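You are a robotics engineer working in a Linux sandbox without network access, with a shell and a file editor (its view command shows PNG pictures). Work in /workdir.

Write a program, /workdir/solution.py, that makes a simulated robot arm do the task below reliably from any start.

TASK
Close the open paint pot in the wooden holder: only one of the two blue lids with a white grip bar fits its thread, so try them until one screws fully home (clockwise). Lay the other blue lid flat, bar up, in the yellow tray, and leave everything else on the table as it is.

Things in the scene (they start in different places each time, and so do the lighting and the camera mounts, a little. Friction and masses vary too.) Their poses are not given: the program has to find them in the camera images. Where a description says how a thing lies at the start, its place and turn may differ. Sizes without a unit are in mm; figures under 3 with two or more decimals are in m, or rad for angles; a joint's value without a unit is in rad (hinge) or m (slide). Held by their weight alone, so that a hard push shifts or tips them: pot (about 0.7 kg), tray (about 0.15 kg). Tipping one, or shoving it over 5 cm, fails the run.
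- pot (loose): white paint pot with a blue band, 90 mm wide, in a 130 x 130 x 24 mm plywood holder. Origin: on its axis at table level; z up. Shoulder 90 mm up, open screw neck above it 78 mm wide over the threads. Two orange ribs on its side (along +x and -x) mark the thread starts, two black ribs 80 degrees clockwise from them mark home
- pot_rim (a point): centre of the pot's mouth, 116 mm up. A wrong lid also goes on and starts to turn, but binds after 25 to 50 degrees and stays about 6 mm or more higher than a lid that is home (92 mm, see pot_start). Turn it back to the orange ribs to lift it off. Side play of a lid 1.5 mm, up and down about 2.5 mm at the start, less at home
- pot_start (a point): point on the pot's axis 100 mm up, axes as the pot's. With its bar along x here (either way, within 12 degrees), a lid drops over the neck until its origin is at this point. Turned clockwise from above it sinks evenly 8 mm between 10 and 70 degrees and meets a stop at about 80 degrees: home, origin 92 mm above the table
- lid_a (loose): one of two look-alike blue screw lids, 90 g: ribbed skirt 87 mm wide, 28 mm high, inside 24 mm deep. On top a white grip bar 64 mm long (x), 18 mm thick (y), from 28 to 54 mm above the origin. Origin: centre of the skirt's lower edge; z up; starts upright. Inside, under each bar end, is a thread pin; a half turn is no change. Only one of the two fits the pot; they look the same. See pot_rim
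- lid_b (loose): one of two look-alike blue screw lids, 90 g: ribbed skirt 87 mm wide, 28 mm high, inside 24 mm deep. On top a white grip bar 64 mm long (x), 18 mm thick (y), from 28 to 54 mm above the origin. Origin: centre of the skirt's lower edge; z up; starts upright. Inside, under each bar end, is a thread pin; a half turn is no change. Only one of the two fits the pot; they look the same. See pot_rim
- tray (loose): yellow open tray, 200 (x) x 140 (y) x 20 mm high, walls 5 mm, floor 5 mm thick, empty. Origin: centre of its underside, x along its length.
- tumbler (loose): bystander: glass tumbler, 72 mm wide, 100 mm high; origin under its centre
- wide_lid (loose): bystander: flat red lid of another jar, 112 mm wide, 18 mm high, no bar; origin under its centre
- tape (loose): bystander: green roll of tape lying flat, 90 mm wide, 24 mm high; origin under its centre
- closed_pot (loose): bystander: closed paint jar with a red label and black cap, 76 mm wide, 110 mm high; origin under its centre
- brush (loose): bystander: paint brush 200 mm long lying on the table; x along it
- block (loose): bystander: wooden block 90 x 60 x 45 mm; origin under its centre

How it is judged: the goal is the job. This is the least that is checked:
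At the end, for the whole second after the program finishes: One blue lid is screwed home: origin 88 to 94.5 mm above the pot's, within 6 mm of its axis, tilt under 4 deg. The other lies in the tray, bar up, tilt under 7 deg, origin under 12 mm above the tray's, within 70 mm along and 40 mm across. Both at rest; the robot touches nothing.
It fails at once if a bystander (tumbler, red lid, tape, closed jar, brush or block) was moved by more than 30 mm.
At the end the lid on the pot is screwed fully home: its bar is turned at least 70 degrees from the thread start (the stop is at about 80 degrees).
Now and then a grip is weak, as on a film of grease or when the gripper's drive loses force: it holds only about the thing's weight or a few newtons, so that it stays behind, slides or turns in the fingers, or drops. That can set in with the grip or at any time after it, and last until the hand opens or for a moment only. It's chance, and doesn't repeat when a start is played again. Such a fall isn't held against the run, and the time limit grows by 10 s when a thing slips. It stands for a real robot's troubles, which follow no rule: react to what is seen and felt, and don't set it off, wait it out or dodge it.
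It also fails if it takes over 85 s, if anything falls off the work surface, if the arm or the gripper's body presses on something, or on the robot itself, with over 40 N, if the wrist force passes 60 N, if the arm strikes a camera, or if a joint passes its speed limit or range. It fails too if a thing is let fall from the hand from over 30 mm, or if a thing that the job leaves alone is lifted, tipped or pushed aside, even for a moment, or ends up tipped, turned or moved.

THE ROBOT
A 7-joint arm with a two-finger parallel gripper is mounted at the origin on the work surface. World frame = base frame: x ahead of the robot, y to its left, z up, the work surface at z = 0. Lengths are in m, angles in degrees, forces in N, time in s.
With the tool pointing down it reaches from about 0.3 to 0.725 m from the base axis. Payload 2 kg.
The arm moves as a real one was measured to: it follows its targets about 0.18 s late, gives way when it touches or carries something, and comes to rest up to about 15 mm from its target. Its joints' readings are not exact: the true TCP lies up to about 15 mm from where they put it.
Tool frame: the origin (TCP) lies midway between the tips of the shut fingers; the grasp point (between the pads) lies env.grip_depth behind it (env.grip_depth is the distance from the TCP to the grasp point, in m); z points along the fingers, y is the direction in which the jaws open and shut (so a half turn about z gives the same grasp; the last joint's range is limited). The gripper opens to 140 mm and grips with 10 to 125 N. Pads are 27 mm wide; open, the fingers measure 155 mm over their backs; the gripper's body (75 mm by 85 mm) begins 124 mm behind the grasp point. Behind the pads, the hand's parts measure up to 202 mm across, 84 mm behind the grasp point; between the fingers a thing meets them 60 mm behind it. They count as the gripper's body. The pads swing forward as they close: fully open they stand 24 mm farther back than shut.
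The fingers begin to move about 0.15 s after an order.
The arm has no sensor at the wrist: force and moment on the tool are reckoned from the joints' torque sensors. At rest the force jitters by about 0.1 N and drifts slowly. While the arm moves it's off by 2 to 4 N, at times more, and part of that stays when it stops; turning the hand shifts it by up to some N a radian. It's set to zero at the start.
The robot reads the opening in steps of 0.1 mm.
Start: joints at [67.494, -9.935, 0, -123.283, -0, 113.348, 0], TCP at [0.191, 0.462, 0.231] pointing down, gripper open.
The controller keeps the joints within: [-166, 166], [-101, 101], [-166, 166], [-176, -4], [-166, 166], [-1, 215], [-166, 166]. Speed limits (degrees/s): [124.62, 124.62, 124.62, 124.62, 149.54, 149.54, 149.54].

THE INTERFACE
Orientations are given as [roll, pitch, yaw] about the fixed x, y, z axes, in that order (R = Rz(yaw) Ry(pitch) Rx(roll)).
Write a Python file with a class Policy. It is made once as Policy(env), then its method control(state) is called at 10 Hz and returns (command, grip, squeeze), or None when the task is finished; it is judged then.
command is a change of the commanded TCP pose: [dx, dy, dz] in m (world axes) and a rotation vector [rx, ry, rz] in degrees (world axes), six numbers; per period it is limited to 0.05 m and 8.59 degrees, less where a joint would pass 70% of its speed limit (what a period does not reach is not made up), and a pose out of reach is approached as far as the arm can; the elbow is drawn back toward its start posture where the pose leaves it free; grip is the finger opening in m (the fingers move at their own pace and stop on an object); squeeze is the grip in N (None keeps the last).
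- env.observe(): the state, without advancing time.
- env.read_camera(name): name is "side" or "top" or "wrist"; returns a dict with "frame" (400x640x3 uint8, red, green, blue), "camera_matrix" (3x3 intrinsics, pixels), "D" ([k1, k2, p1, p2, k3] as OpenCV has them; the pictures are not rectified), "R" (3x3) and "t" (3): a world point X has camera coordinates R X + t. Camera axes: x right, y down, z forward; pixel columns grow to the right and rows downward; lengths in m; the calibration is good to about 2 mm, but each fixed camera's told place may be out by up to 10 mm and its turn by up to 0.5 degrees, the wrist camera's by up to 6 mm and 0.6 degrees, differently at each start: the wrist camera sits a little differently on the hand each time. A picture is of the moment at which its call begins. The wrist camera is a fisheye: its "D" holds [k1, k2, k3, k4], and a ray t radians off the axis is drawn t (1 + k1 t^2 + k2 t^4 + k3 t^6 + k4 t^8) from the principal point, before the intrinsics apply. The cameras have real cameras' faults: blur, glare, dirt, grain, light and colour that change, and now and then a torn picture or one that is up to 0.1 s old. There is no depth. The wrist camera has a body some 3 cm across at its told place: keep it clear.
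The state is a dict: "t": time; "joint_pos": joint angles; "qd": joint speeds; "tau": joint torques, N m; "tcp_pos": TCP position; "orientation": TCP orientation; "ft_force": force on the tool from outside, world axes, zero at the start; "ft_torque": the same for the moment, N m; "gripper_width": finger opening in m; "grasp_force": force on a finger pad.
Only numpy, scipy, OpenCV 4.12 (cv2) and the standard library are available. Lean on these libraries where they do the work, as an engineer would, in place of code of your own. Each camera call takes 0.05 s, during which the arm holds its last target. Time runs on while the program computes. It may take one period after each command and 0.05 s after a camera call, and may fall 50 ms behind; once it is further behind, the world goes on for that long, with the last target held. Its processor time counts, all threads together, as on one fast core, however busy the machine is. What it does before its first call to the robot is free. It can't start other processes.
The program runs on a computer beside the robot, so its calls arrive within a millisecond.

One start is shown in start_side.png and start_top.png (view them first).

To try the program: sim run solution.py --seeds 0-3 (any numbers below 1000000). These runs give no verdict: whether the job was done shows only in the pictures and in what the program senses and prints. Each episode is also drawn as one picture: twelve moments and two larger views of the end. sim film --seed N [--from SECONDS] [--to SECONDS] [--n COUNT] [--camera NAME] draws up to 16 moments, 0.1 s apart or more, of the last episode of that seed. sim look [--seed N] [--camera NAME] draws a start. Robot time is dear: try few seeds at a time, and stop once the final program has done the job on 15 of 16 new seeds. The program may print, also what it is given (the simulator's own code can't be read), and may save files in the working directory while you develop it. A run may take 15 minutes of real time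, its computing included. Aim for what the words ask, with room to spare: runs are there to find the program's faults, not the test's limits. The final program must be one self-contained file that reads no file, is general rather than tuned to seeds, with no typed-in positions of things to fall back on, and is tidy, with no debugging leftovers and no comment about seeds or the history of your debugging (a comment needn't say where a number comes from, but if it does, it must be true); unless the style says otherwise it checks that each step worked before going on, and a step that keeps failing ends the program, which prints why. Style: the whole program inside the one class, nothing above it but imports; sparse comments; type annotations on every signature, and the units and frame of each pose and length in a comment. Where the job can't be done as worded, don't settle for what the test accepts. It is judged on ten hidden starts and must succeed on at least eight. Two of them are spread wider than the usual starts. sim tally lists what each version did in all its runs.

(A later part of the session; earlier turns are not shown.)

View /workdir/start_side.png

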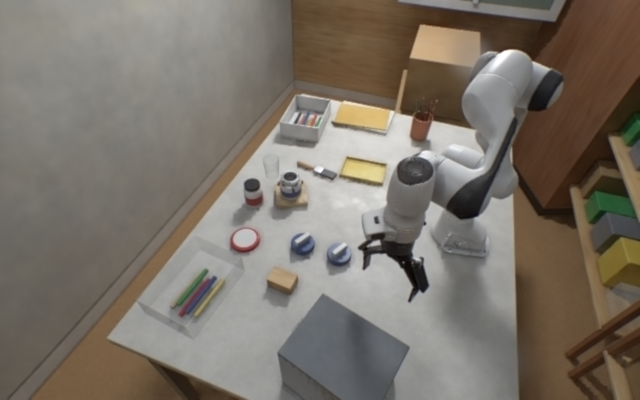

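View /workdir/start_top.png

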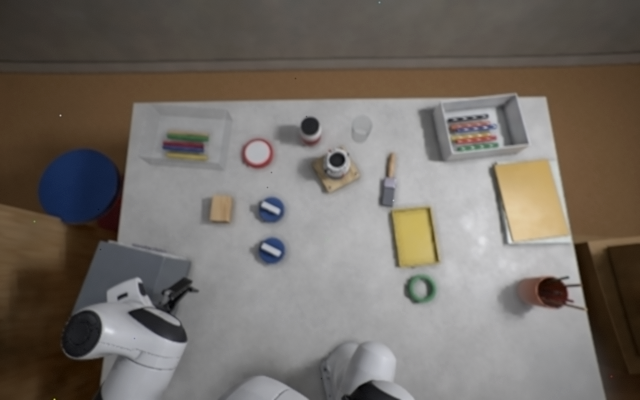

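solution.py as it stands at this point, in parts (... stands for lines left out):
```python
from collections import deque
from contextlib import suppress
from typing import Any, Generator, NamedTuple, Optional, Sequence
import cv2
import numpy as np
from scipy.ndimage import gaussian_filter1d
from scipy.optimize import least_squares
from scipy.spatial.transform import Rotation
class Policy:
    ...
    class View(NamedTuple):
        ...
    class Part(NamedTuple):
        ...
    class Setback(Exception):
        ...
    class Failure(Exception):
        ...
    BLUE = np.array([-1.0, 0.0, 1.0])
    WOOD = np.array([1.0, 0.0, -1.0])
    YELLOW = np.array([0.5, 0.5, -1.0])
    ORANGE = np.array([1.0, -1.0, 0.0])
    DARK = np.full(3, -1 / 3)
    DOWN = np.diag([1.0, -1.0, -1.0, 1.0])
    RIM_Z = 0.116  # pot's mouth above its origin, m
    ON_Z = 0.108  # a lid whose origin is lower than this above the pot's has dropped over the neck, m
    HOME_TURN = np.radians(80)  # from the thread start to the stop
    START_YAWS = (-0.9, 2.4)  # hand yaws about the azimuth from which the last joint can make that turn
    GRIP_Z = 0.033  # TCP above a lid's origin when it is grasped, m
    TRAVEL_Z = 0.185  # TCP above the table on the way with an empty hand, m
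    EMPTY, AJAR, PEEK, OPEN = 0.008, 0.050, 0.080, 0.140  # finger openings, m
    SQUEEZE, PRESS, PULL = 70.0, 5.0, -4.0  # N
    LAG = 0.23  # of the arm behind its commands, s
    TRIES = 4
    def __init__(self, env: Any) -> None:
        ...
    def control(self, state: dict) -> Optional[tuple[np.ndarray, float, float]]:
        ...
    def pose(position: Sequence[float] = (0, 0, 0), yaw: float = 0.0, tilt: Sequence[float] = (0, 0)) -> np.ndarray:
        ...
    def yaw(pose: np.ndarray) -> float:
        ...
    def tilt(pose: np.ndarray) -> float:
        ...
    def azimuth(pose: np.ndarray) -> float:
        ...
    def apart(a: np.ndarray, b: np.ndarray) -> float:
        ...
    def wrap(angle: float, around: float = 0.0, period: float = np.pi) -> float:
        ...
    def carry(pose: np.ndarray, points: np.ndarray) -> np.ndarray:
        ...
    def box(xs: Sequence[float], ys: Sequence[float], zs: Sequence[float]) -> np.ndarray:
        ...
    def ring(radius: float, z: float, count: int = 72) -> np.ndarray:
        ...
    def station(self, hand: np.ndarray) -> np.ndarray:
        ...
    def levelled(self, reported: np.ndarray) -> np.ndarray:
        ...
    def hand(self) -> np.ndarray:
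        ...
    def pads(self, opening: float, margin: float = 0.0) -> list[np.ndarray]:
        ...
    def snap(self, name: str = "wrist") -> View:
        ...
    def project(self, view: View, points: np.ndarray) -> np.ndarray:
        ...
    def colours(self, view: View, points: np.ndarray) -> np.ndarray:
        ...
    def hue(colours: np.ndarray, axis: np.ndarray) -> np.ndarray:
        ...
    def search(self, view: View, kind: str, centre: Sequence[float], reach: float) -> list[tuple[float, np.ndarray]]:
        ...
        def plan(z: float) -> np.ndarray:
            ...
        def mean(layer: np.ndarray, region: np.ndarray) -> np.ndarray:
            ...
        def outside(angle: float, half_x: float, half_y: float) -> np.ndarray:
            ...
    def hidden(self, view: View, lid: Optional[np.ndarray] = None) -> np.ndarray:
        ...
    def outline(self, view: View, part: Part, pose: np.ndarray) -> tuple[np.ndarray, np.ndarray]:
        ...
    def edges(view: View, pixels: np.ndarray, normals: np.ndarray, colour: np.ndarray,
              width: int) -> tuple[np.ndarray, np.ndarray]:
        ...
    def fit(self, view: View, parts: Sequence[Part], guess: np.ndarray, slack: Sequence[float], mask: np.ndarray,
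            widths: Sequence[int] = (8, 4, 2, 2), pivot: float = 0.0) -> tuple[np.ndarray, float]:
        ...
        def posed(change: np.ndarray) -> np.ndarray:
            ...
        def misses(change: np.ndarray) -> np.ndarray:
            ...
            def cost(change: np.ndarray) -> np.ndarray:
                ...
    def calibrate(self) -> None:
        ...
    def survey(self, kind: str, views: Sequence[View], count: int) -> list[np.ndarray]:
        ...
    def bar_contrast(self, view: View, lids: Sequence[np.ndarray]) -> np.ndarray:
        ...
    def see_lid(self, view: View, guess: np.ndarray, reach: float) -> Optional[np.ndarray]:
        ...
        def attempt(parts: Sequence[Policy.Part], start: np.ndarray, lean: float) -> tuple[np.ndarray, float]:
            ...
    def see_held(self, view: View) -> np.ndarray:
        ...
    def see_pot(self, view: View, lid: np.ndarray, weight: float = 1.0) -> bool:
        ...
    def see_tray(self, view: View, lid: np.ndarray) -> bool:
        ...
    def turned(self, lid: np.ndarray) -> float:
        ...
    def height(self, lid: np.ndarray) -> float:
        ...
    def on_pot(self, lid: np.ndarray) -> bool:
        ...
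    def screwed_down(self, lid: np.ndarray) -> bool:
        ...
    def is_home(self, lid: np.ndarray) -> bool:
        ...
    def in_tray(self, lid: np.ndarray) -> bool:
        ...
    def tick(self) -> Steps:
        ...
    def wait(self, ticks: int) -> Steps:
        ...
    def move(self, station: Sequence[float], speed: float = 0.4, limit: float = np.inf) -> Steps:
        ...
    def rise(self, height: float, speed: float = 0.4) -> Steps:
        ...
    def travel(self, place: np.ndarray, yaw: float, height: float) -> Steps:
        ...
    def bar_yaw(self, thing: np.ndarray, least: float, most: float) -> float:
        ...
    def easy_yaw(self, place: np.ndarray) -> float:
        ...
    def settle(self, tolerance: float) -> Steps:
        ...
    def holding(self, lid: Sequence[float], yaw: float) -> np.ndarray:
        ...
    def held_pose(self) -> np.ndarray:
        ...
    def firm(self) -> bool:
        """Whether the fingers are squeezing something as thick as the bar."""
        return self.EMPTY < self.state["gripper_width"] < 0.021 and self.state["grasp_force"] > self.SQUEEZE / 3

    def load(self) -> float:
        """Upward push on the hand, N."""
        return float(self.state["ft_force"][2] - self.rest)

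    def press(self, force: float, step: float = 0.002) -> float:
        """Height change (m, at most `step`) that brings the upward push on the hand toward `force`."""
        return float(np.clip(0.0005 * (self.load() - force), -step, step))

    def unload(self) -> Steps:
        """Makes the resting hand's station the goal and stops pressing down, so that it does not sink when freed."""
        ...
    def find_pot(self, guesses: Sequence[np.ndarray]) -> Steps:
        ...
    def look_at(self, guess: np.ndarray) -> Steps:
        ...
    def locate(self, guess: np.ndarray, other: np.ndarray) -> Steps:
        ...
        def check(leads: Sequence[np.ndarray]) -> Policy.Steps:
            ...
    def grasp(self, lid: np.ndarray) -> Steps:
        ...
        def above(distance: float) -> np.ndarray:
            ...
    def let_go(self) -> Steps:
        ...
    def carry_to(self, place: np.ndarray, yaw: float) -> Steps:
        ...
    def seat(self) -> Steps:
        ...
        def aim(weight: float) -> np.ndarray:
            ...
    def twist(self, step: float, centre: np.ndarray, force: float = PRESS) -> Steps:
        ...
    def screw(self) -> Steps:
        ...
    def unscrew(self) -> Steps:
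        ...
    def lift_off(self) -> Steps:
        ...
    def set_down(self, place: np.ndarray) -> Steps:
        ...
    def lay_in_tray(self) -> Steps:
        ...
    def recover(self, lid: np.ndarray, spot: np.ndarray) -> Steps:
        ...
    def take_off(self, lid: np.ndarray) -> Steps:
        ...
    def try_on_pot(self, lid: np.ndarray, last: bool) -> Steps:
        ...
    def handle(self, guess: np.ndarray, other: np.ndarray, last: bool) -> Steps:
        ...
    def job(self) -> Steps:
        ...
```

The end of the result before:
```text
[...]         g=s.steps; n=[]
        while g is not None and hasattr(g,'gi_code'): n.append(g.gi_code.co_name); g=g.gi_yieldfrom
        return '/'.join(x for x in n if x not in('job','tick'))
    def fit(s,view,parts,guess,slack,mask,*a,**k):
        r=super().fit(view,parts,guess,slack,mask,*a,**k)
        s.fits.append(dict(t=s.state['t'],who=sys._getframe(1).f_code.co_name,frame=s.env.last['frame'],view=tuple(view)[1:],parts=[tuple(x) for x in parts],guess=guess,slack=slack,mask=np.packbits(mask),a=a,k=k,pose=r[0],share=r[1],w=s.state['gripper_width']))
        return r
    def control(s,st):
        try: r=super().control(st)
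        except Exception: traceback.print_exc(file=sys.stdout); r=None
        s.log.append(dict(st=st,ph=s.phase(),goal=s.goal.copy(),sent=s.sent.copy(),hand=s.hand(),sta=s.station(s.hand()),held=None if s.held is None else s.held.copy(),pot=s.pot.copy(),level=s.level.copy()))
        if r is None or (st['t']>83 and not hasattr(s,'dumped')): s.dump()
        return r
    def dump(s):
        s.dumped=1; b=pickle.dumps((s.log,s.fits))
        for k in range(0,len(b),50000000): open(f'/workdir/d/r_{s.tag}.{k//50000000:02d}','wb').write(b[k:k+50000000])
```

```bash
cd /workdir && sed -n 800,890p solution.py; cat summ.py; cat show.py; ls -lt d | head -60; ls -t pics | head -60; cat out.txt
```

```text
                view = self.snap()
                if self.see_tray(view, self.see_held(view)):
                    return (yield from self.set_down(self.trays[0] @ self.pose((0, 0, 0.005))))
            self.trays.pop(0)
        raise self.Failure("the tray was not found")

    def recover(self, lid: np.ndarray, spot: np.ndarray) -> Steps:
        """Empties the hand after a setback and returns where the lid probably is. `spot` is a free place."""
        self.servo[:] = 1
        if self.held is not None and self.state["gripper_width"] > self.EMPTY:
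            with suppress(self.Setback):
                if self.on_pot(self.held_pose()):
                    return (yield from self.let_go())
                yield from self.carry_to(spot, self.easy_yaw(spot))
                return (yield from self.set_down(spot))
        if self.held is not None:
            lid = self.held_pose()
            lid[2, 3] = self.pot[2, 3] + (self.ON_Z if self.apart(lid, self.pot) < 0.03 else 0.0)
            self.held = None
        self.servo[:] = 1
        self.opening = self.AJAR
        yield from self.wait(3)
        return lid

    def take_off(self, lid: np.ndarray) -> Steps:
        """Frees the lid just grasped at this pose from the pot, if it is on it."""
        if self.on_pot(lid):
            yield from self.unscrew()
        elif self.apart(lid, self.pot) < 0.04:
            yield from self.lift_off()

    def try_on_pot(self, lid: np.ndarray, last: bool) -> Steps:
        """Screws on the lid just grasped at this pose; returns False if it binds as the wrong lid does."""
        if not self.screwed_down(lid):
            yield from self.take_off(lid)
            if self.tilt(lid) > 0.1 and not self.on_pot(lid):
                raise self.Setback("the lid lay too crooked to be gripped squarely")
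            yield from self.seat()
        yield from self.screw()
        if self.screwed_down(self.held_pose()):
            return True
        angle = np.degrees(self.turned(self.held_pose()))
        if last or not 18 < angle < 60:
            yield from self.unscrew()
            raise self.Setback(f"the lid jammed after {angle:.0f} degrees")
        print(f"The first lid binds after {angle:.0f} degrees: it is the wrong one.")
        return False

    def handle(self, guess: np.ndarray, other: np.ndarray, last: bool) -> Steps:
        """Gets one lid home or, if it binds or the pot is closed, into the tray; returns its final pose."""
        lid = yield from self.locate(guess, other)
        spot = self.pose(lid[:3, 3])
        spare = self.closed
        for _ in range(self.TRIES):
            try:
                lid = yield from self.grasp(lid)
                if spare:
                    yield from self.take_off(lid)
                elif not (yield from self.try_on_pot(lid, last)):
                    spare = True
                    yield from self.unscrew()
                lid = yield from self.lay_in_tray() if spare else self.let_go()
                trouble = "the released lid is not " + ("flat in the tray" if spare else "fully home")
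            except self.Setback as setback:
                trouble = str(setback)
                lid = yield from self.recover(lid, spot)
            lid = yield from self.locate(lid, other)
            if self.in_tray(lid) if spare else self.is_home(lid):
                self.closed = self.closed or not spare
                return lid
            print(f"Setback: {trouble}.")
        raise self.Failure(f"{self.TRIES} tries with one lid failed, the last because {trouble}")

    def job(self) -> Steps:
        self.calibrate()
        views = [self.snap("top"), self.snap("side")]
        yield from self.find_pot(self.survey("pot", views, 1))
        self.trays = self.survey("tray", views, 1)
        lids = self.survey("lid", views, 2)
        if len(lids) < 2 or not self.trays:
            raise self.Failure("the fixed cameras do not show two lids and a tray")
        first = yield from self.handle(lids[0], lids[1], last=False)
        yield from self.handle(lids[1], first, last=True)
from show import *
for tag in sys.argv[1:]:
    log,fits=load(tag); print('==',tag,'level',np.degrees(log[-1]['level']).round(2))
    prev=None; out=[]
    for l in log:
        ph=l['ph'].split('/'); ph='/'.join(x for x in ph if x not in('wait','move','settle','twist','rise','travel','handle','try_on_pot','take_off','check','locate','carry_to','unload'))
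        if ph!=prev:
            s='%.1f %s'%(l['st']['t'],ph)
            if l['held'] is not None:
                r=np.linalg.inv(l['pot'])@l['hand']@l['held']
                if np.hypot(*r[:2,3])<.01: s+=' rel%s %.0f pot%.0f'%((r[:3,3]*1e3).round(1),np.degrees(p.wrap(-p.yaw(r),.7)),np.degrees(p.yaw(l['pot'])))
            out.append(s.replace('  ',' ')); prev=ph
    print(' | '.join(out))
    W={}
    for f in fits: W.setdefault(f['who'],[]).append(f['share'])
    print('  ',{k:'%.2f/%.2f'%(min(v),np.median(v)) for k,v in W.items()})
from common import *
import sys, solution
from scipy.spatial.transform import Rotation as Ro
P=solution.Policy; p=P.__new__(P)
def load(tag): return pickle.loads(b''.join(open(f,'rb').read() for f in sorted(glob.glob(f'd/r_{tag}*'))))
def view(f):
    im=f['frame'].astype(np.float32); im/=np.median(im[:240:4,::4].reshape(-1,3),0); return P.View(im,*f['view'])
def draw(fs,k=3,half=110):
    f=fs[0]; v=view(f); im=cv2.resize(f['frame'],None,fx=k,fy=k,interpolation=cv2.INTER_CUBIC)
    im=np.clip(im*(170/np.percentile(im,80)),0,255).astype(np.uint8)
    for f in fs:
        m=np.unpackbits(f['mask']).reshape(400,640)
        for V in f['parts']:
            pts,_=p.outline(v,P.Part(*V),f['pose'])
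            for u in p.project(v,p.carry(f['pose'],pts)):
                if 0<=u[0]<639 and 0<=u[1]<399 and not m[int(u[1]),int(u[0])]: cv2.circle(im,tuple(np.round(u*k+(k-1)/2).astype(int)),1,(0,255,0),-1)
    c=np.clip((p.project(v,f['pose'][None,:3,3]+[0,0,.03])[0]*k).astype(int),half*k,np.array([640,400])*k-half*k)
    im=im[c[1]-half*k:c[1]+half*k,c[0]-half*k:c[0]+half*k].copy()
    cv2.putText(im,'%.1f '%f['t']+' '.join('%s %.2f'%(g['who'],g['share']) for g in fs),(5,15),0,.5,(255,0,0),1); return im
def table(log,t0,t1,step=1):
    for l in log[::step]:
        st=l['st']
        if not t0<=st['t']<=t1: continue
        s='%5.2f %-14s z%.1f e%s %s F%s t7 %.2f w%.1f g%.0f'%(st['t'],l['ph'][:14],l['sta'][2]*1e3,((l['sta']-l['goal'])[:3]*1e3).round(1),np.degrees((l['sta']-l['goal'])[3:]).round(1),st['ft_force'].round(1),st['tau'][6],st['gripper_width']*1e3,st['grasp_force'])
        if l['held'] is not None:
            lid=l['hand']@l['held']; r=np.linalg.inv(l['pot'])@lid
            if np.hypot(*r[:2,3])<.03: s+=' rel%s %.1f pot %.1f'%((r[:3,3]*1e3).round(1),np.degrees(p.wrap(-p.yaw(r),.7)),np.degrees(p.yaw(l['pot'])))
        print(s.replace('  ',' ').replace('[ ','['))
if __name__=='__main__':
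    log,fits=load(sys.argv[1]); mode=sys.argv[2]; t0,t1=float(sys.argv[3]),float(sys.argv[4])
    if 't' in mode: table(log,t0,t1,int(sys.argv[5]) if len(sys.argv)>5 else 1)
    if 'f' in mode:
        G={}
        for f in fits:
            if t0<=f['t']<=t1 and f['who']!='<listcomp>' and f['who']!='calibrate':
                G.setdefault(f['t'],[]).append(f); q=np.linalg.inv(f['view'][3])@f['pose'] if f['who']=='see_held' else f['pose']
                print('%.2f %-9s %.2f'%(f['t'],f['who'],f['share']),(q[:3,3]*1e3).round(1),np.degrees([q[0,2],q[1,2],p.yaw(q)]).round(1))
        G=list(G.values()); G=[G[i] for i in np.unique(np.linspace(0,len(G)-1,9).round().astype(int))]
        save(grid([draw(g) for g in G],3))
total 3600152
-rw-r--r-- 1 agent agent 24444908 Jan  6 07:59 r_080703845.02
-rw-r--r-- 1 agent agent 50000000 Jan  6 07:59 r_080703845.01
-rw-r--r-- 1 agent agent 50000000 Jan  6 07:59 r_080703845.00
-rw-r--r-- 1 agent agent 16591966 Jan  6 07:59 r_733347566.02
-rw-r--r-- 1 agent agent 50000000 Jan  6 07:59 r_733347566.01
-rw-r--r-- 1 agent agent 50000000 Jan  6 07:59 r_733347566.00
-rw-r--r-- 1 agent agent 16039318 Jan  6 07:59 r_001056651.01
-rw-r--r-- 1 agent agent 50000000 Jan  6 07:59 r_001056651.00
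-rw-r--r-- 1 agent agent 19400750 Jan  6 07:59 r_490785762.01
-rw-r--r-- 1 agent agent 50000000 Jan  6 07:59 r_490785762.00
-rw-r--r-- 1 agent agent 10413758 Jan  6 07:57 r_343628859.02
-rw-r--r-- 1 agent agent 50000000 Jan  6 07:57 r_343628859.01
-rw-r--r-- 1 agent agent 13866562 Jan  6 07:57 r_813243536.02
-rw-r--r-- 1 agent agent 50000000 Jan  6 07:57 r_343628859.00
-rw-r--r-- 1 agent agent 50000000 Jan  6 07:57 r_813243536.01
-rw-r--r-- 1 agent agent 50000000 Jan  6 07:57 r_813243536.00
-rw-r--r-- 1 agent agent 15970967 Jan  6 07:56 r_822942863.01
-rw-r--r-- 1 agent agent 50000000 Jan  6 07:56 r_822942863.00
-rw-r--r-- 1 agent agent 11862767 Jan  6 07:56 r_864342467.01
-rw-r--r-- 1 agent agent 50000000 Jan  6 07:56 r_864342467.00
-rw-r--r-- 1 agent agent 30866092 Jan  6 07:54 r_026431956.02
-rw-r--r-- 1 agent agent 50000000 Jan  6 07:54 r_026431956.01
-rw-r--r-- 1 agent agent 50000000 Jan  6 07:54 r_026431956.00
-rw-r--r-- 1 agent agent 18601884 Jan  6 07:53 r_202635808.01
-rw-r--r-- 1 agent agent 50000000 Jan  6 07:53 r_202635808.00
-rw-r--r-- 1 agent agent 15318197 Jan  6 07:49 r_491585441.01
-rw-r--r-- 1 agent agent 50000000 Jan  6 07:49 r_491585441.00
-rw-r--r-- 1 agent agent 16009681 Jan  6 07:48 r_278938573.01
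-rw-r--r-- 1 agent agent 50000000 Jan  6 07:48 r_278938573.00
-rw-r--r-- 1 agent agent 16887772 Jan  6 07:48 r_801931527.01
-rw-r--r-- 1 agent agent 50000000 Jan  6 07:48 r_801931527.00
-rw-r--r-- 1 agent agent 20286411 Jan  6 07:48 r_764545821.01
-rw-r--r-- 1 agent agent 50000000 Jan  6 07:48 r_764545821.00
-rw-r--r-- 1 agent agent  7029747 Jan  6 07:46 r_074247607.02
-rw-r--r-- 1 agent agent 50000000 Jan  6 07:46 r_074247607.01
-rw-r--r-- 1 agent agent 50000000 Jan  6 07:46 r_074247607.00
-rw-r--r-- 1 agent agent 14560210 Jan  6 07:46 r_814740557.02
-rw-r--r-- 1 agent agent 50000000 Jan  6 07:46 r_814740557.01
-rw-r--r-- 1 agent agent 50000000 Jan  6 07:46 r_814740557.00
-rw-r--r-- 1 agent agent 13227534 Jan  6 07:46 r_768158952.02
-rw-r--r-- 1 agent agent 50000000 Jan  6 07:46 r_768158952.01
-rw-r--r-- 1 agent agent 50000000 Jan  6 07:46 r_768158952.00
-rw-r--r-- 1 agent agent 14584852 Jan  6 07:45 r_768164834.01
-rw-r--r-- 1 agent agent 50000000 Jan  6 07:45 r_768164834.00
-rw-r--r-- 1 agent agent 26784522 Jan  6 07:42 r_229061886.03
-rw-r--r-- 1 agent agent 50000000 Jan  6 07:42 r_229061886.02
-rw-r--r-- 1 agent agent 50000000 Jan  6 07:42 r_229061886.01
-rw-r--r-- 1 agent agent 50000000 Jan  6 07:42 r_229061886.00
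-rw-r--r-- 1 agent agent 22857712 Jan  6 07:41 r_026990132.02
-rw-r--r-- 1 agent agent 50000000 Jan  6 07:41 r_026990132.01
-rw-r--r-- 1 agent agent 50000000 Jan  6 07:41 r_026990132.00
-rw-r--r-- 1 agent agent 17674578 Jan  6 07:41 r_975458165.02
-rw-r--r-- 1 agent agent 50000000 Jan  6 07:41 r_975458165.01
-rw-r--r-- 1 agent agent 50000000 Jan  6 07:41 r_975458165.00
-rw-r--r-- 1 agent agent 36039656 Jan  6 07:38 r_358874603.03
-rw-r--r-- 1 agent agent 50000000 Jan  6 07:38 r_358874603.02
-rw-r--r-- 1 agent agent 50000000 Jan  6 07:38 r_358874603.01
-rw-r--r-- 1 agent agent 50000000 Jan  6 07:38 r_358874603.00
-rw-r--r-- 1 agent agent 44971748 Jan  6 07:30 r_688729730.03
film_60_37.png
film_60_36.png
film_60_35.png
film_60_34.png
film_60_33.png
film_60_32.png
film_60_31.png
film_60_30.png
film_52_29.png
film_52_28.png
film_50_27.png
film_50_26.png
film_50_25.png
film_50_24.png
film_50_23.png
film_50_22.png
film_50_21.png
film_50_20.png
film_42_18.png
film_42_17.png
film_42_16.png
film_39_15.png
film_38_17.png
film_38_16.png
film_36_15.png
film_36_14.png
film_34_13.png
film_34_12.png
film_34_11.png
film_34_10.png
film_30_6.png
film_29_9.png
film_29_8.png
film_29_7.png
film_29_6.png
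film_25_6.png
film_25_5.png
film_25_4.png
part_0_4.png
film_22_4.png
film_21_4.png
look_7.png
look_6.png
look_5.png
look_4.png
look_3.png
look_2.png
look_1.png
seed 30: ran (50.51 s, 1.06 s of it while the program computed)
  peaks (forces smoothed over 0.04 s; joint_speed as a share of its limit): {'wrist_N': 8.47, 'joint_speed': 0.28}
  printed:
    tag 813243536
    The first lid binds after 35 degrees: it is the wrong one.
    Done: one lid is screwed home and the other lies in the tray.
seed 31: ran (38.54 s, 1.19 s of it while the program computed)
  peaks (forces smoothed over 0.04 s; joint_speed as a share of its limit): {'wrist_N': 6.29, 'joint_speed': 0.51}
  printed:
    tag 822942863
    Done: one lid is screwed home and the other lies in the tray.
seed 32: ran (48.88 s, 0.83 s of it while the program computed)
  peaks (forces smoothed over 0.04 s; joint_speed as a share of its limit): {'wrist_N': 6.13, 'joint_speed': 0.52}
  printed:
    tag 343628859
    The first lid binds after 35 degrees: it is the wrong one.
    Done: one lid is screwed home and the other lies in the tray.
seed 33: ran (38.96 s, 1.01 s of it while the program computed)
  peaks (forces smoothed over 0.04 s; joint_speed as a share of its limit): {'wrist_N': 6.88, 'joint_speed': 0.41}
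  printed:
    tag 864342467
    Done: one lid is screwed home and the other lies in the tray.
seed 34: ran (56.75 s, 0.95 s of it while the program computed)
  peaks (forces smoothed over 0.04 s; joint_speed as a share of its limit): {'wrist_N': 5.05, 'joint_speed': 0.45}
  printed:
    tag 080703845
    The first lid binds after 33 degrees: it is the wrong one.
    Setback: the lid slipped out of the fingers.
    Done: one lid is screwed home and the other lies in the tray.
seed 35: ran (50.56 s, 1.26 s of it while the program computed)
  peaks (forces smoothed over 0.04 s; joint_speed as a share of its limit): {'wrist_N': 7.56, 'joint_speed': 0.51}
  printed:
    tag 733347566
    The first lid binds after 35 degrees: it is the wrong one.
    Done: one lid is screwed home and the other lies in the tray.
seed 36: ran (39.68 s, 0.88 s of it while the program computed)
  peaks (forces smoothed over 0.04 s; joint_speed as a share of its limit): {'wrist_N': 6.15, 'joint_speed': 0.43}
  printed:
    tag 001056651
    Done: one lid is screwed home and the other lies in the tray.
seed 37: ran (39.3 s, 0.9 s of it while the program computed)
  peaks (forces smoothed over 0.04 s; joint_speed as a share of its limit): {'wrist_N': 7.11, 'joint_speed': 0.44}
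  printed:
    tag 490785762
    Done: one lid is screwed home and the other lies in the tray.
seed 30 drawn, picture: /workdir/pics/film_60_30.png
seed 31 drawn, picture: /workdir/pics/film_60_31.png
seed 32 drawn, picture: /workdir/pics/film_60_32.png
seed 33 drawn, picture: /workdir/pics/film_60_33.png
seed 34 drawn, picture: /workdir/pics/film_60_34.png
seed 35 drawn, picture: /workdir/pics/film_60_35.png
seed 36 drawn, picture: /workdir/pics/film_60_36.png
seed 37 drawn, picture: /workdir/pics/film_60_37.png
8 run
```

```bash
cd /workdir && cat > falls.py <<'E'
from show import *
import os
tags=sorted({f.split('_')[1].split('.')[0] for f in glob.glob('d/r_*')},key=lambda t:os.path.getmtime(glob.glob(f'd/r_{t}*')[0]))
for tag in tags:
    try: log,fits=load(tag)
    except Exception as e: print(tag,'ERR'); continue
    out=[]
    for a,b in zip(log,log[1:]):
        if a['held'] is not None and b['held'] is None:
            lid=a['hand']@a['held']; r=np.linalg.inv(a['pot'])@lid
            out.append('%.1f %s z%.0f d%.0f w%.0f'%(a['st']['t'],a['ph'].replace('handle/','')[:28],r[2,3]*1e3,np.hypot(*r[:2,3])*1e3,b['st']['gripper_width']*1e3))
    print(tag,'%.1f'%log[-1]['st']['t'],' | '.join(out))
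E
python3 falls.py; sim tally --help 2>&1 | head -20
```

View /workdir/pics/film_60_34.png

```text
050564186 20.6 
404232387 37.2 24.3 screw/twist z95 d1 w15 | 35.8 lay z9 d272 w15
394555756 42.6 25.2 screw/twist z99 d2 w14 | 41.2 lay z9 d346 w15
569566976 34.0 20.0 let_go/unload/wait z89 d2 w15 | 32.3 lay_in_tray/set_down/let_go/ z0 d232 w15
520142426 35.0 19.4 let_go/unload/wait z91 d3 w15 | 33.2 lay_in_tray/set_down/let_go/ z2 d240 w14
532726752 47.4 26.1 lay_in_tray/set_down/let_go/ z3 d455 w15 | 46.0 let_go/unload/wait z93 d2 w15
520692903 47.9 26.3 lay_in_tray/set_down/let_go/ z3 d207 w15 | 46.5 let_go/unload/wait z91 d3 w15
506178361 44.9 23.9 lay_in_tray/set_down/let_go/ z4 d208 w15 | 43.5 let_go/unload/wait z91 d3 w15
692445389 33.6 17.9 let_go/unload/wait z91 d2 w17 | 31.9 lay_in_tray/set_down/let_go/ z3 d316 w15
817416813 35.3 19.6 let_go/unload/wait z93 d3 w15 | 33.5 lay_in_tray/set_down/let_go/ z3 d217 w15
837021755 43.3 23.9 lay_in_tray/set_down/let_go/ z3 d309 w16 | 41.9 let_go/unload/wait z96 d1 w17
703111685 41.9 20.5 let_go/unload/wait z92 d1 w15 | 28.7 lay_in_tray/carry_to/travel/ z169 d360 w1 | 40.2 lay_in_tray/set_down/let_go/ z2 d330 w14
795366580 66.1 22.7 recover/let_go/unload/wait z94 d2 w30 | 44.6 lay_in_tray/set_down/let_go/ z-1 d230 w15 | 64.7 let_go/unload/wait z93 d3 w17
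133002058 75.6 22.8 recover/let_go/unload/wait z91 d1 w30 | 43.3 recover/set_down/let_go/unlo z-2 d393 w14 | 61.8 let_go/unload/wait z91 d3 w15 | 73.8 lay_in_tray/set_down/let_go/ z1 d230 w17
902221351 36.4 12.8 seat/wait z125 d10 w40
688729730 84.8 14.1 seat/wait z123 d9 w40 | 39.0 recover/recover/set_down/let z8 d411 w14 | 62.2 lay_in_tray/set_down/let_go/ z4 d302 w15 | 83.4 let_go/unload/wait z91 d2 w15
358874603 79.7 21.9 recover/let_go/unload/wait z91 d1 w30 | 47.9 recover/set_down/let_go/unlo z-2 d398 w15 | 66.0 let_go/unload/wait z92 d3 w15 | 78.0 lay_in_tray/set_down/let_go/ z3 d238 w15
975458165 69.2 12.8 seat/wait z125 d10 w40 | 25.1 recover/recover/set_down/let z3 d291 w14 | 46.7 lay_in_tray/set_down/let_go/ z5 d202 w15 | 67.8 let_go/unload/wait z92 d2 w15
026990132 73.9 14.6 seat/wait z124 d10 w40 | 27.1 recover/recover/set_down/let z-0 d428 w15 | 50.9 lay_in_tray/set_down/let_go/ z3 d288 w15 | 72.5 let_go/unload/wait z91 d1 w15
229061886 75.5 14.3 seat/wait z124 d8 w40 | 31.4 recover/recover/let_go/unloa z107 d1 w15 | 53.2 lay_in_tray/set_down/let_go/ z3 d292 w15 | 74.1 let_go/unload/wait z93 d2 w15
768164834 36.4 20.0 let_go/unload/wait z91 d0 w15 | 34.6 lay_in_tray/set_down/let_go/ z3 d494 w15
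768158952 49.0 27.9 lay_in_tray/set_down/let_go/ z6 d392 w15 | 47.6 let_go/unload/wait z93 d2 w15
814740557 50.8 28.0 lay_in_tray/set_down/let_go/ z4 d234 w15 | 49.3 let_go/unload/wait z90 d2 w15
074247607 54.3 31.0 lay_in_tray/set_down/let_go/ z4 d325 w15 | 52.9 let_go/unload/wait z92 d1 w15
764545821 45.0 21.3 let_go/unload/wait z93 d2 w15 | 27.6 lay_in_tray/carry_to/rise/mo z28 d219 w0 | 43.4 lay_in_tray/set_down/let_go/ z4 d206 w15
801931527 39.3 23.2 let_go/unload/wait z92 d2 w15 | 37.6 lay_in_tray/set_down/let_go/ z3 d255 w15
278938573 35.8 21.5 let_go/unload/wait z93 d3 w15 | 34.0 lay_in_tray/set_down/let_go/ z1 d215 w15
491585441 45.4 9.0 try_on_pot/seat/carry_to/ris z29 d319 w0 | 31.3 let_go/unload/wait z94 d1 w15 | 43.6 lay_in_tray/set_down/let_go/ z4 d270 w15
202635808 46.2 9.0 try_on_pot/seat/carry_to/ris z80 d339 w0 | 25.0 recover/let_go/unload/wait z93 d2 w15 | 30.9 let_go/unload/wait z94 d3 w16 | 44.4 lay_in_tray/set_down/let_go/ z1 d306 w17
026431956 62.7 8.8 try_on_pot/seat/carry_to/ris z81 d300 w0 | 31.3 lay_in_tray/set_down/let_go/ z-0 d340 w15 | 51.4 recover/let_go/unload/wait z92 d3 w15 | 57.9 let_go/unload/wait z92 d1 w15
864342467 37.3 21.5 let_go/unload/wait z92 d2 w15 | 35.6 lay_in_tray/set_down/let_go/ z4 d298 w15
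822942863 37.0 21.5 let_go/unload/wait z92 d1 w15 | 35.2 lay_in_tray/set_down/let_go/ z4 d246 w15
813243536 49.0 27.1 lay_in_tray/set_down/let_go/ z-2 d247 w15 | 47.6 let_go/unload/wait z92 d3 w15
343628859 47.3 25.4 lay_in_tray/set_down/let_go/ z2 d289 w15 | 45.9 let_go/unload/wait z91 d2 w15
490785762 37.8 22.5 let_go/unload/wait z92 d2 w15 | 36.1 lay_in_tray/set_down/let_go/ z3 d341 w15
001056651 38.2 21.7 let_go/unload/wait z89 d1 w15 | 36.5 lay_in_tray/set_down/let_go/ z-1 d405 w15
733347566 48.8 25.5 lay_in_tray/set_down/let_go/ z3 d290 w15 | 47.4 let_go/unload/wait z91 d2 w15
080703845 55.1 27.5 lay_in_tray/set_down/let_go/ z4 d321 w14 | 35.8 try_on_pot/seat/carry_to/ris z12 d304 w8 | 53.7 let_go/unload/wait z92 d1 w15
usage: sim tally [-h] [program]

positional arguments:
  program

options:
  -h, --help  show this help message and exit
```

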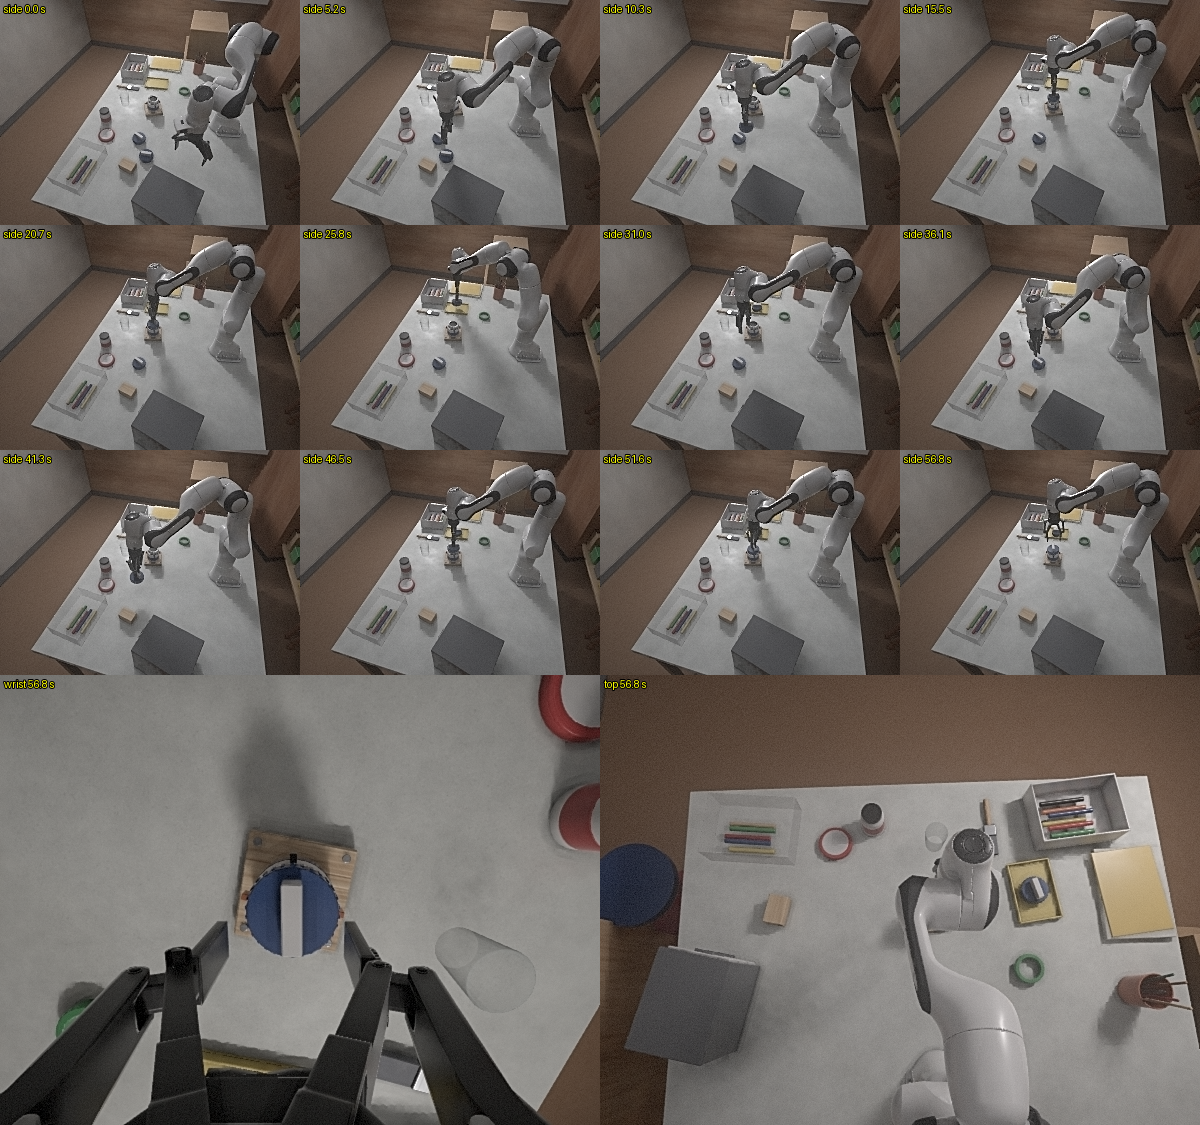

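```bash
cd /workdir && python3 - <<'E'
from show import *
log,fits=load('703111685'); table(log,26.6,29.2)
E
```

```text
26.62 handle/grasp/s z47.0 e[-2.8 -2.7 12.1] [-0.1 -0.1 -0.1] F[-1. -0.6 1.6] t7 -0.34 w50.0 g0
26.73 handle/grasp/s z40.3 e[-2.6 -2.4 5.3] [-0.1 0. -0.1] F[-1.4 0.1 0.7] t7 -0.21 w50.0 g0
26.82 handle/grasp/s z36.4 e[-2.4 -2.2 1.4] [-0.1 0. -0.1] F[-1.  0.2 1.5] t7 -0.27 w50.0 g0
26.93 handle/grasp/s z34.9 e[-1.9 -1.8 -0.1] [-0.1 -0. -0.1] F[-1.3 -0.1 1.1] t7 -0.27 w50.0 g0
27.02 handle/grasp/w z34.7 e[-1.5 -1.6 -0.3] [-0.1 -0.1 -0. ] F[-1.3 -0.1 1.3] t7 -0.29 w50.0 g0
27.12 handle/grasp/w z34.8 e[-1.3 -1.4 -0.2] [-0.1 -0.2 -0. ] F[-1.5 -0.1 1.1] t7 -0.31 w50.0 g0
27.23 handle/grasp/w z35.0 e[-1. -1.4 -0. ] [-0.2 -0.2 -0. ] F[-1.4 -0.1 0.9] t7 -0.35 w40.1 g0
27.32 handle/grasp/w z35.5 e[-0.3 -1.3 0.5] [-0.2 -0.3 -0. ] F[-4.9 -1.9 8.3] t7 -0.38 w16.0 g44
27.43 handle/grasp/w z36.6 e[1.3 -0.7 1.6] [-0.1 -0.5 -0. ] F[-1.  0.1 -0.2] t7 -0.39 w14.9 g70
27.52 handle/lay_in_ z35.8 e[1.1 -1.2 -4.1] [-0.2 -0.4 -0. ] F[-1.2 -0.  1. ] t7 -0.44 w14.9 g71
27.68 handle/lay_in_ z35.8 e[1.3 -1.2 -17.6] [-0.2 -0.4 -0. ] F[-1.4 -0.3 1.2] t7 -0.43 w14.9 g70
27.77 handle/lay_in_ z36.1 e[1.6 -1. -37.1] [-0.2 -0.5 -0. ] F[-1.7 -0.1 -1.3] t7 -0.47 w14.9 g70
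27.88 handle/lay_in_ z38.8 e[3.3 -0.3 -58.5] [-0.2 -0.5 -0. ] F[-0.9 -0.2 -2.8] t7 -0.56 w14.9 g70
27.98 handle/lay_in_ z48.1 e[5.5 -0.3 -75.3] [-0.4 -0.5 0. ] F[-1.5 0.3 -3.2] t7 -0.46 w14.9 g70
28.07 handle/lay_in_ z66.3 e[7.9 -0.5 -83.2] [-0.5 -0.5 -0. ] F[-1.4 1.2 -1.9] t7 -0.41 w14.9 g70
28.18 handle/lay_in_ z91.7 e[9.7 -0.5 -81.9] [-0.5 -0.5 -0.1] F[-1.3 0.4 -2.1] t7 -0.48 w14.9 g70
28.27 handle/lay_in_ z120.7 e[10.5 -0.5 -72.7] [-0.3 -0.5 -0.1] F[-1.2 0.2 -0.2] t7 -0.51 w14.9 g70
28.38 handle/lay_in_ z149.3 e[10.2 -0.9 -57.5] [-0.2 -0.6 -0.2] F[-1.4 1.4 -0.9] t7 -0.40 w14.9 g70
28.48 handle/lay_in_ z174.5 e[9.2 -1.5 -37.3] [-0.1 -0.6 -0.1] F[-2.9 1.7 0.1] t7 -0.37 w14.9 g70
28.57 handle/lay_in_ z193.8 e[8.4 -0.2 -18. ] [-0.1 -0.5 -0.1] F[-2.1 2.  0.2] t7 -0.38 w17.7 g6
28.68 handle/lay_in_ z205.5 e[8.7 4.6 -6.3] [-0.1 -0.4 -0.1] F[-1.9 1.2 -0. ] t7 -0.38 w17.7 g5
28.77 handle/recover z209.6 e[0. 0. 0.] [0. 0. 0.] F[-1.4 1.4 0.5] t7 -0.42 w1.0 g0
28.88 handle/recover z209.5 e[-0.6 -1.8 -0.1] [-0.1 0.2 0. ] F[-1.1 1.1 0.1] t7 -0.51 w0.0 g0
28.98 handle/recover z209.3 e[-0.6 -3.7 -0.4] [-0.1 0.3 0. ] F[-1.8 0.6 1.2] t7 -0.42 w10.0 g0
29.07 handle/locate/ z209.3 e[-0.5 -4.1 2.9] [-0.1 0.3 -0. ] F[-1.7 0.6 1.1] t7 -0.43 w34.8 g0
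29.18 handle/locate/ z209.3 e[-1.2 -3.5 10. ] [-0.2 0.2 -0.1] F[-2.  0.5 1. ] t7 -0.36 w50.0 g0
```

```bash
cd /workdir && sed -i 's/def press(self, force: float, step: float = 0.002)/def press(self, force: float, step: float)/' solution.py && python3 - <<'E'
import ast,re
src=open('solution.py').read(); t=ast.parse(src)
print([type(n).__name__ for n in t.body], max(map(len,src.splitlines())))
for n in ast.walk(t):
    if isinstance(n,ast.FunctionDef):
        if n.returns is None or any(a.annotation is None for a in n.args.args if a.arg!='self'): print('unannotated',n.name)
        if len(re.findall(r'\b'+n.name+r'\b',src))<2: print('unused',n.name)
for w in set(re.findall(r'\b[A-Z][A-Z_]{2,}\b',src))|set(re.findall(r'self\.(\w+) =',src)):
    if len(re.findall(r'\b'+w+r'\b',src))<2: print('once',w)
print(re.findall(r'self\.press\(.*',src))
E
sim run solution.py --seeds 100-107
```

```text
['ImportFrom', 'ImportFrom', 'ImportFrom', 'Import', 'Import', 'ImportFrom', 'ImportFrom', 'ImportFrom', 'ClassDef'] 119
unused __init__
unused control
once BORDER_REPLICATE
['self.press(4.0, 0.002)', 'self.press(force, 0.004) + 0.005 * step']
seed 100: ran (49.54 s, 1.14 s of it while the program computed)
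  peaks (forces smoothed over 0.04 s; joint_speed as a share of its limit): {'wrist_N': 6.93, 'joint_speed': 0.48}
  printed:
    The first lid binds after 34 degrees: it is the wrong one.
    Done: one lid is screwed home and the other lies in the tray.
seed 101: ran (40.39 s, 0.54 s of it while the program computed)
  peaks (forces smoothed over 0.04 s; joint_speed as a share of its limit): {'wrist_N': 5.39, 'joint_speed': 0.4}
  printed:
    Done: one lid is screwed home and the other lies in the tray.
seed 102: ran (50.75 s, 0.65 s of it while the program computed)
  peaks (forces smoothed over 0.04 s; joint_speed as a share of its limit): {'wrist_N': 5.17, 'joint_speed': 0.34}
  printed:
    The first lid binds after 35 degrees: it is the wrong one.
    Done: one lid is screwed home and the other lies in the tray.
seed 103: ran (55.88 s, 0.83 s of it while the program computed)
  peaks (forces smoothed over 0.04 s; joint_speed as a share of its limit): {'wrist_N': 5.05, 'joint_speed': 0.34}
  printed:
    The first lid binds after 35 degrees: it is the wrong one.
    Setback: the lid slipped out of the fingers.
    Done: one lid is screwed home and the other lies in the tray.
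seed 104: ran (39.46 s, 0.91 s of it while the program computed)
  peaks (forces smoothed over 0.04 s; joint_speed as a share of its limit): {'wrist_N': 5.69, 'joint_speed': 0.4}
  printed:
    Done: one lid is screwed home and the other lies in the tray.
seed 105: ran (37.59 s, 0.64 s of it while the program computed)
  peaks (forces smoothed over 0.04 s; joint_speed as a share of its limit): {'wrist_N': 6.47, 'joint_speed': 0.38}
  printed:
    Done: one lid is screwed home and the other lies in the tray.
seed 106: ran (50.53 s, 0.78 s of it while the program computed)
  peaks (forces smoothed over 0.04 s; joint_speed as a share of its limit): {'wrist_N': 6.82, 'joint_speed': 0.52}
  printed:
    The first lid binds after 35 degrees: it is the wrong one.
    Done: one lid is screwed home and the other lies in the tray.
seed 107: ran (48.95 s, 0.75 s of it while the program computed)
  peaks (forces smoothed over 0.04 s; joint_speed as a share of its limit): {'wrist_N': 6.63, 'joint_speed': 0.5}
  printed:
    The first lid binds after 36 degrees: it is the wrong one.
    Done: one lid is screwed home and the other lies in the tray.
seed 100 drawn, picture: /workdir/pics/film_68_100.png
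seed 101 drawn, picture: /workdir/pics/film_68_101.png
seed 102 drawn, picture: /workdir/pics/film_68_102.png
seed 103 drawn, picture: /workdir/pics/film_68_103.png
seed 104 drawn, picture: /workdir/pics/film_68_104.png
seed 105 drawn, picture: /workdir/pics/film_68_105.png
seed 106 drawn, picture: /workdir/pics/film_68_106.png
seed 107 drawn, picture: /workdir/pics/film_68_107.png
8 run
```

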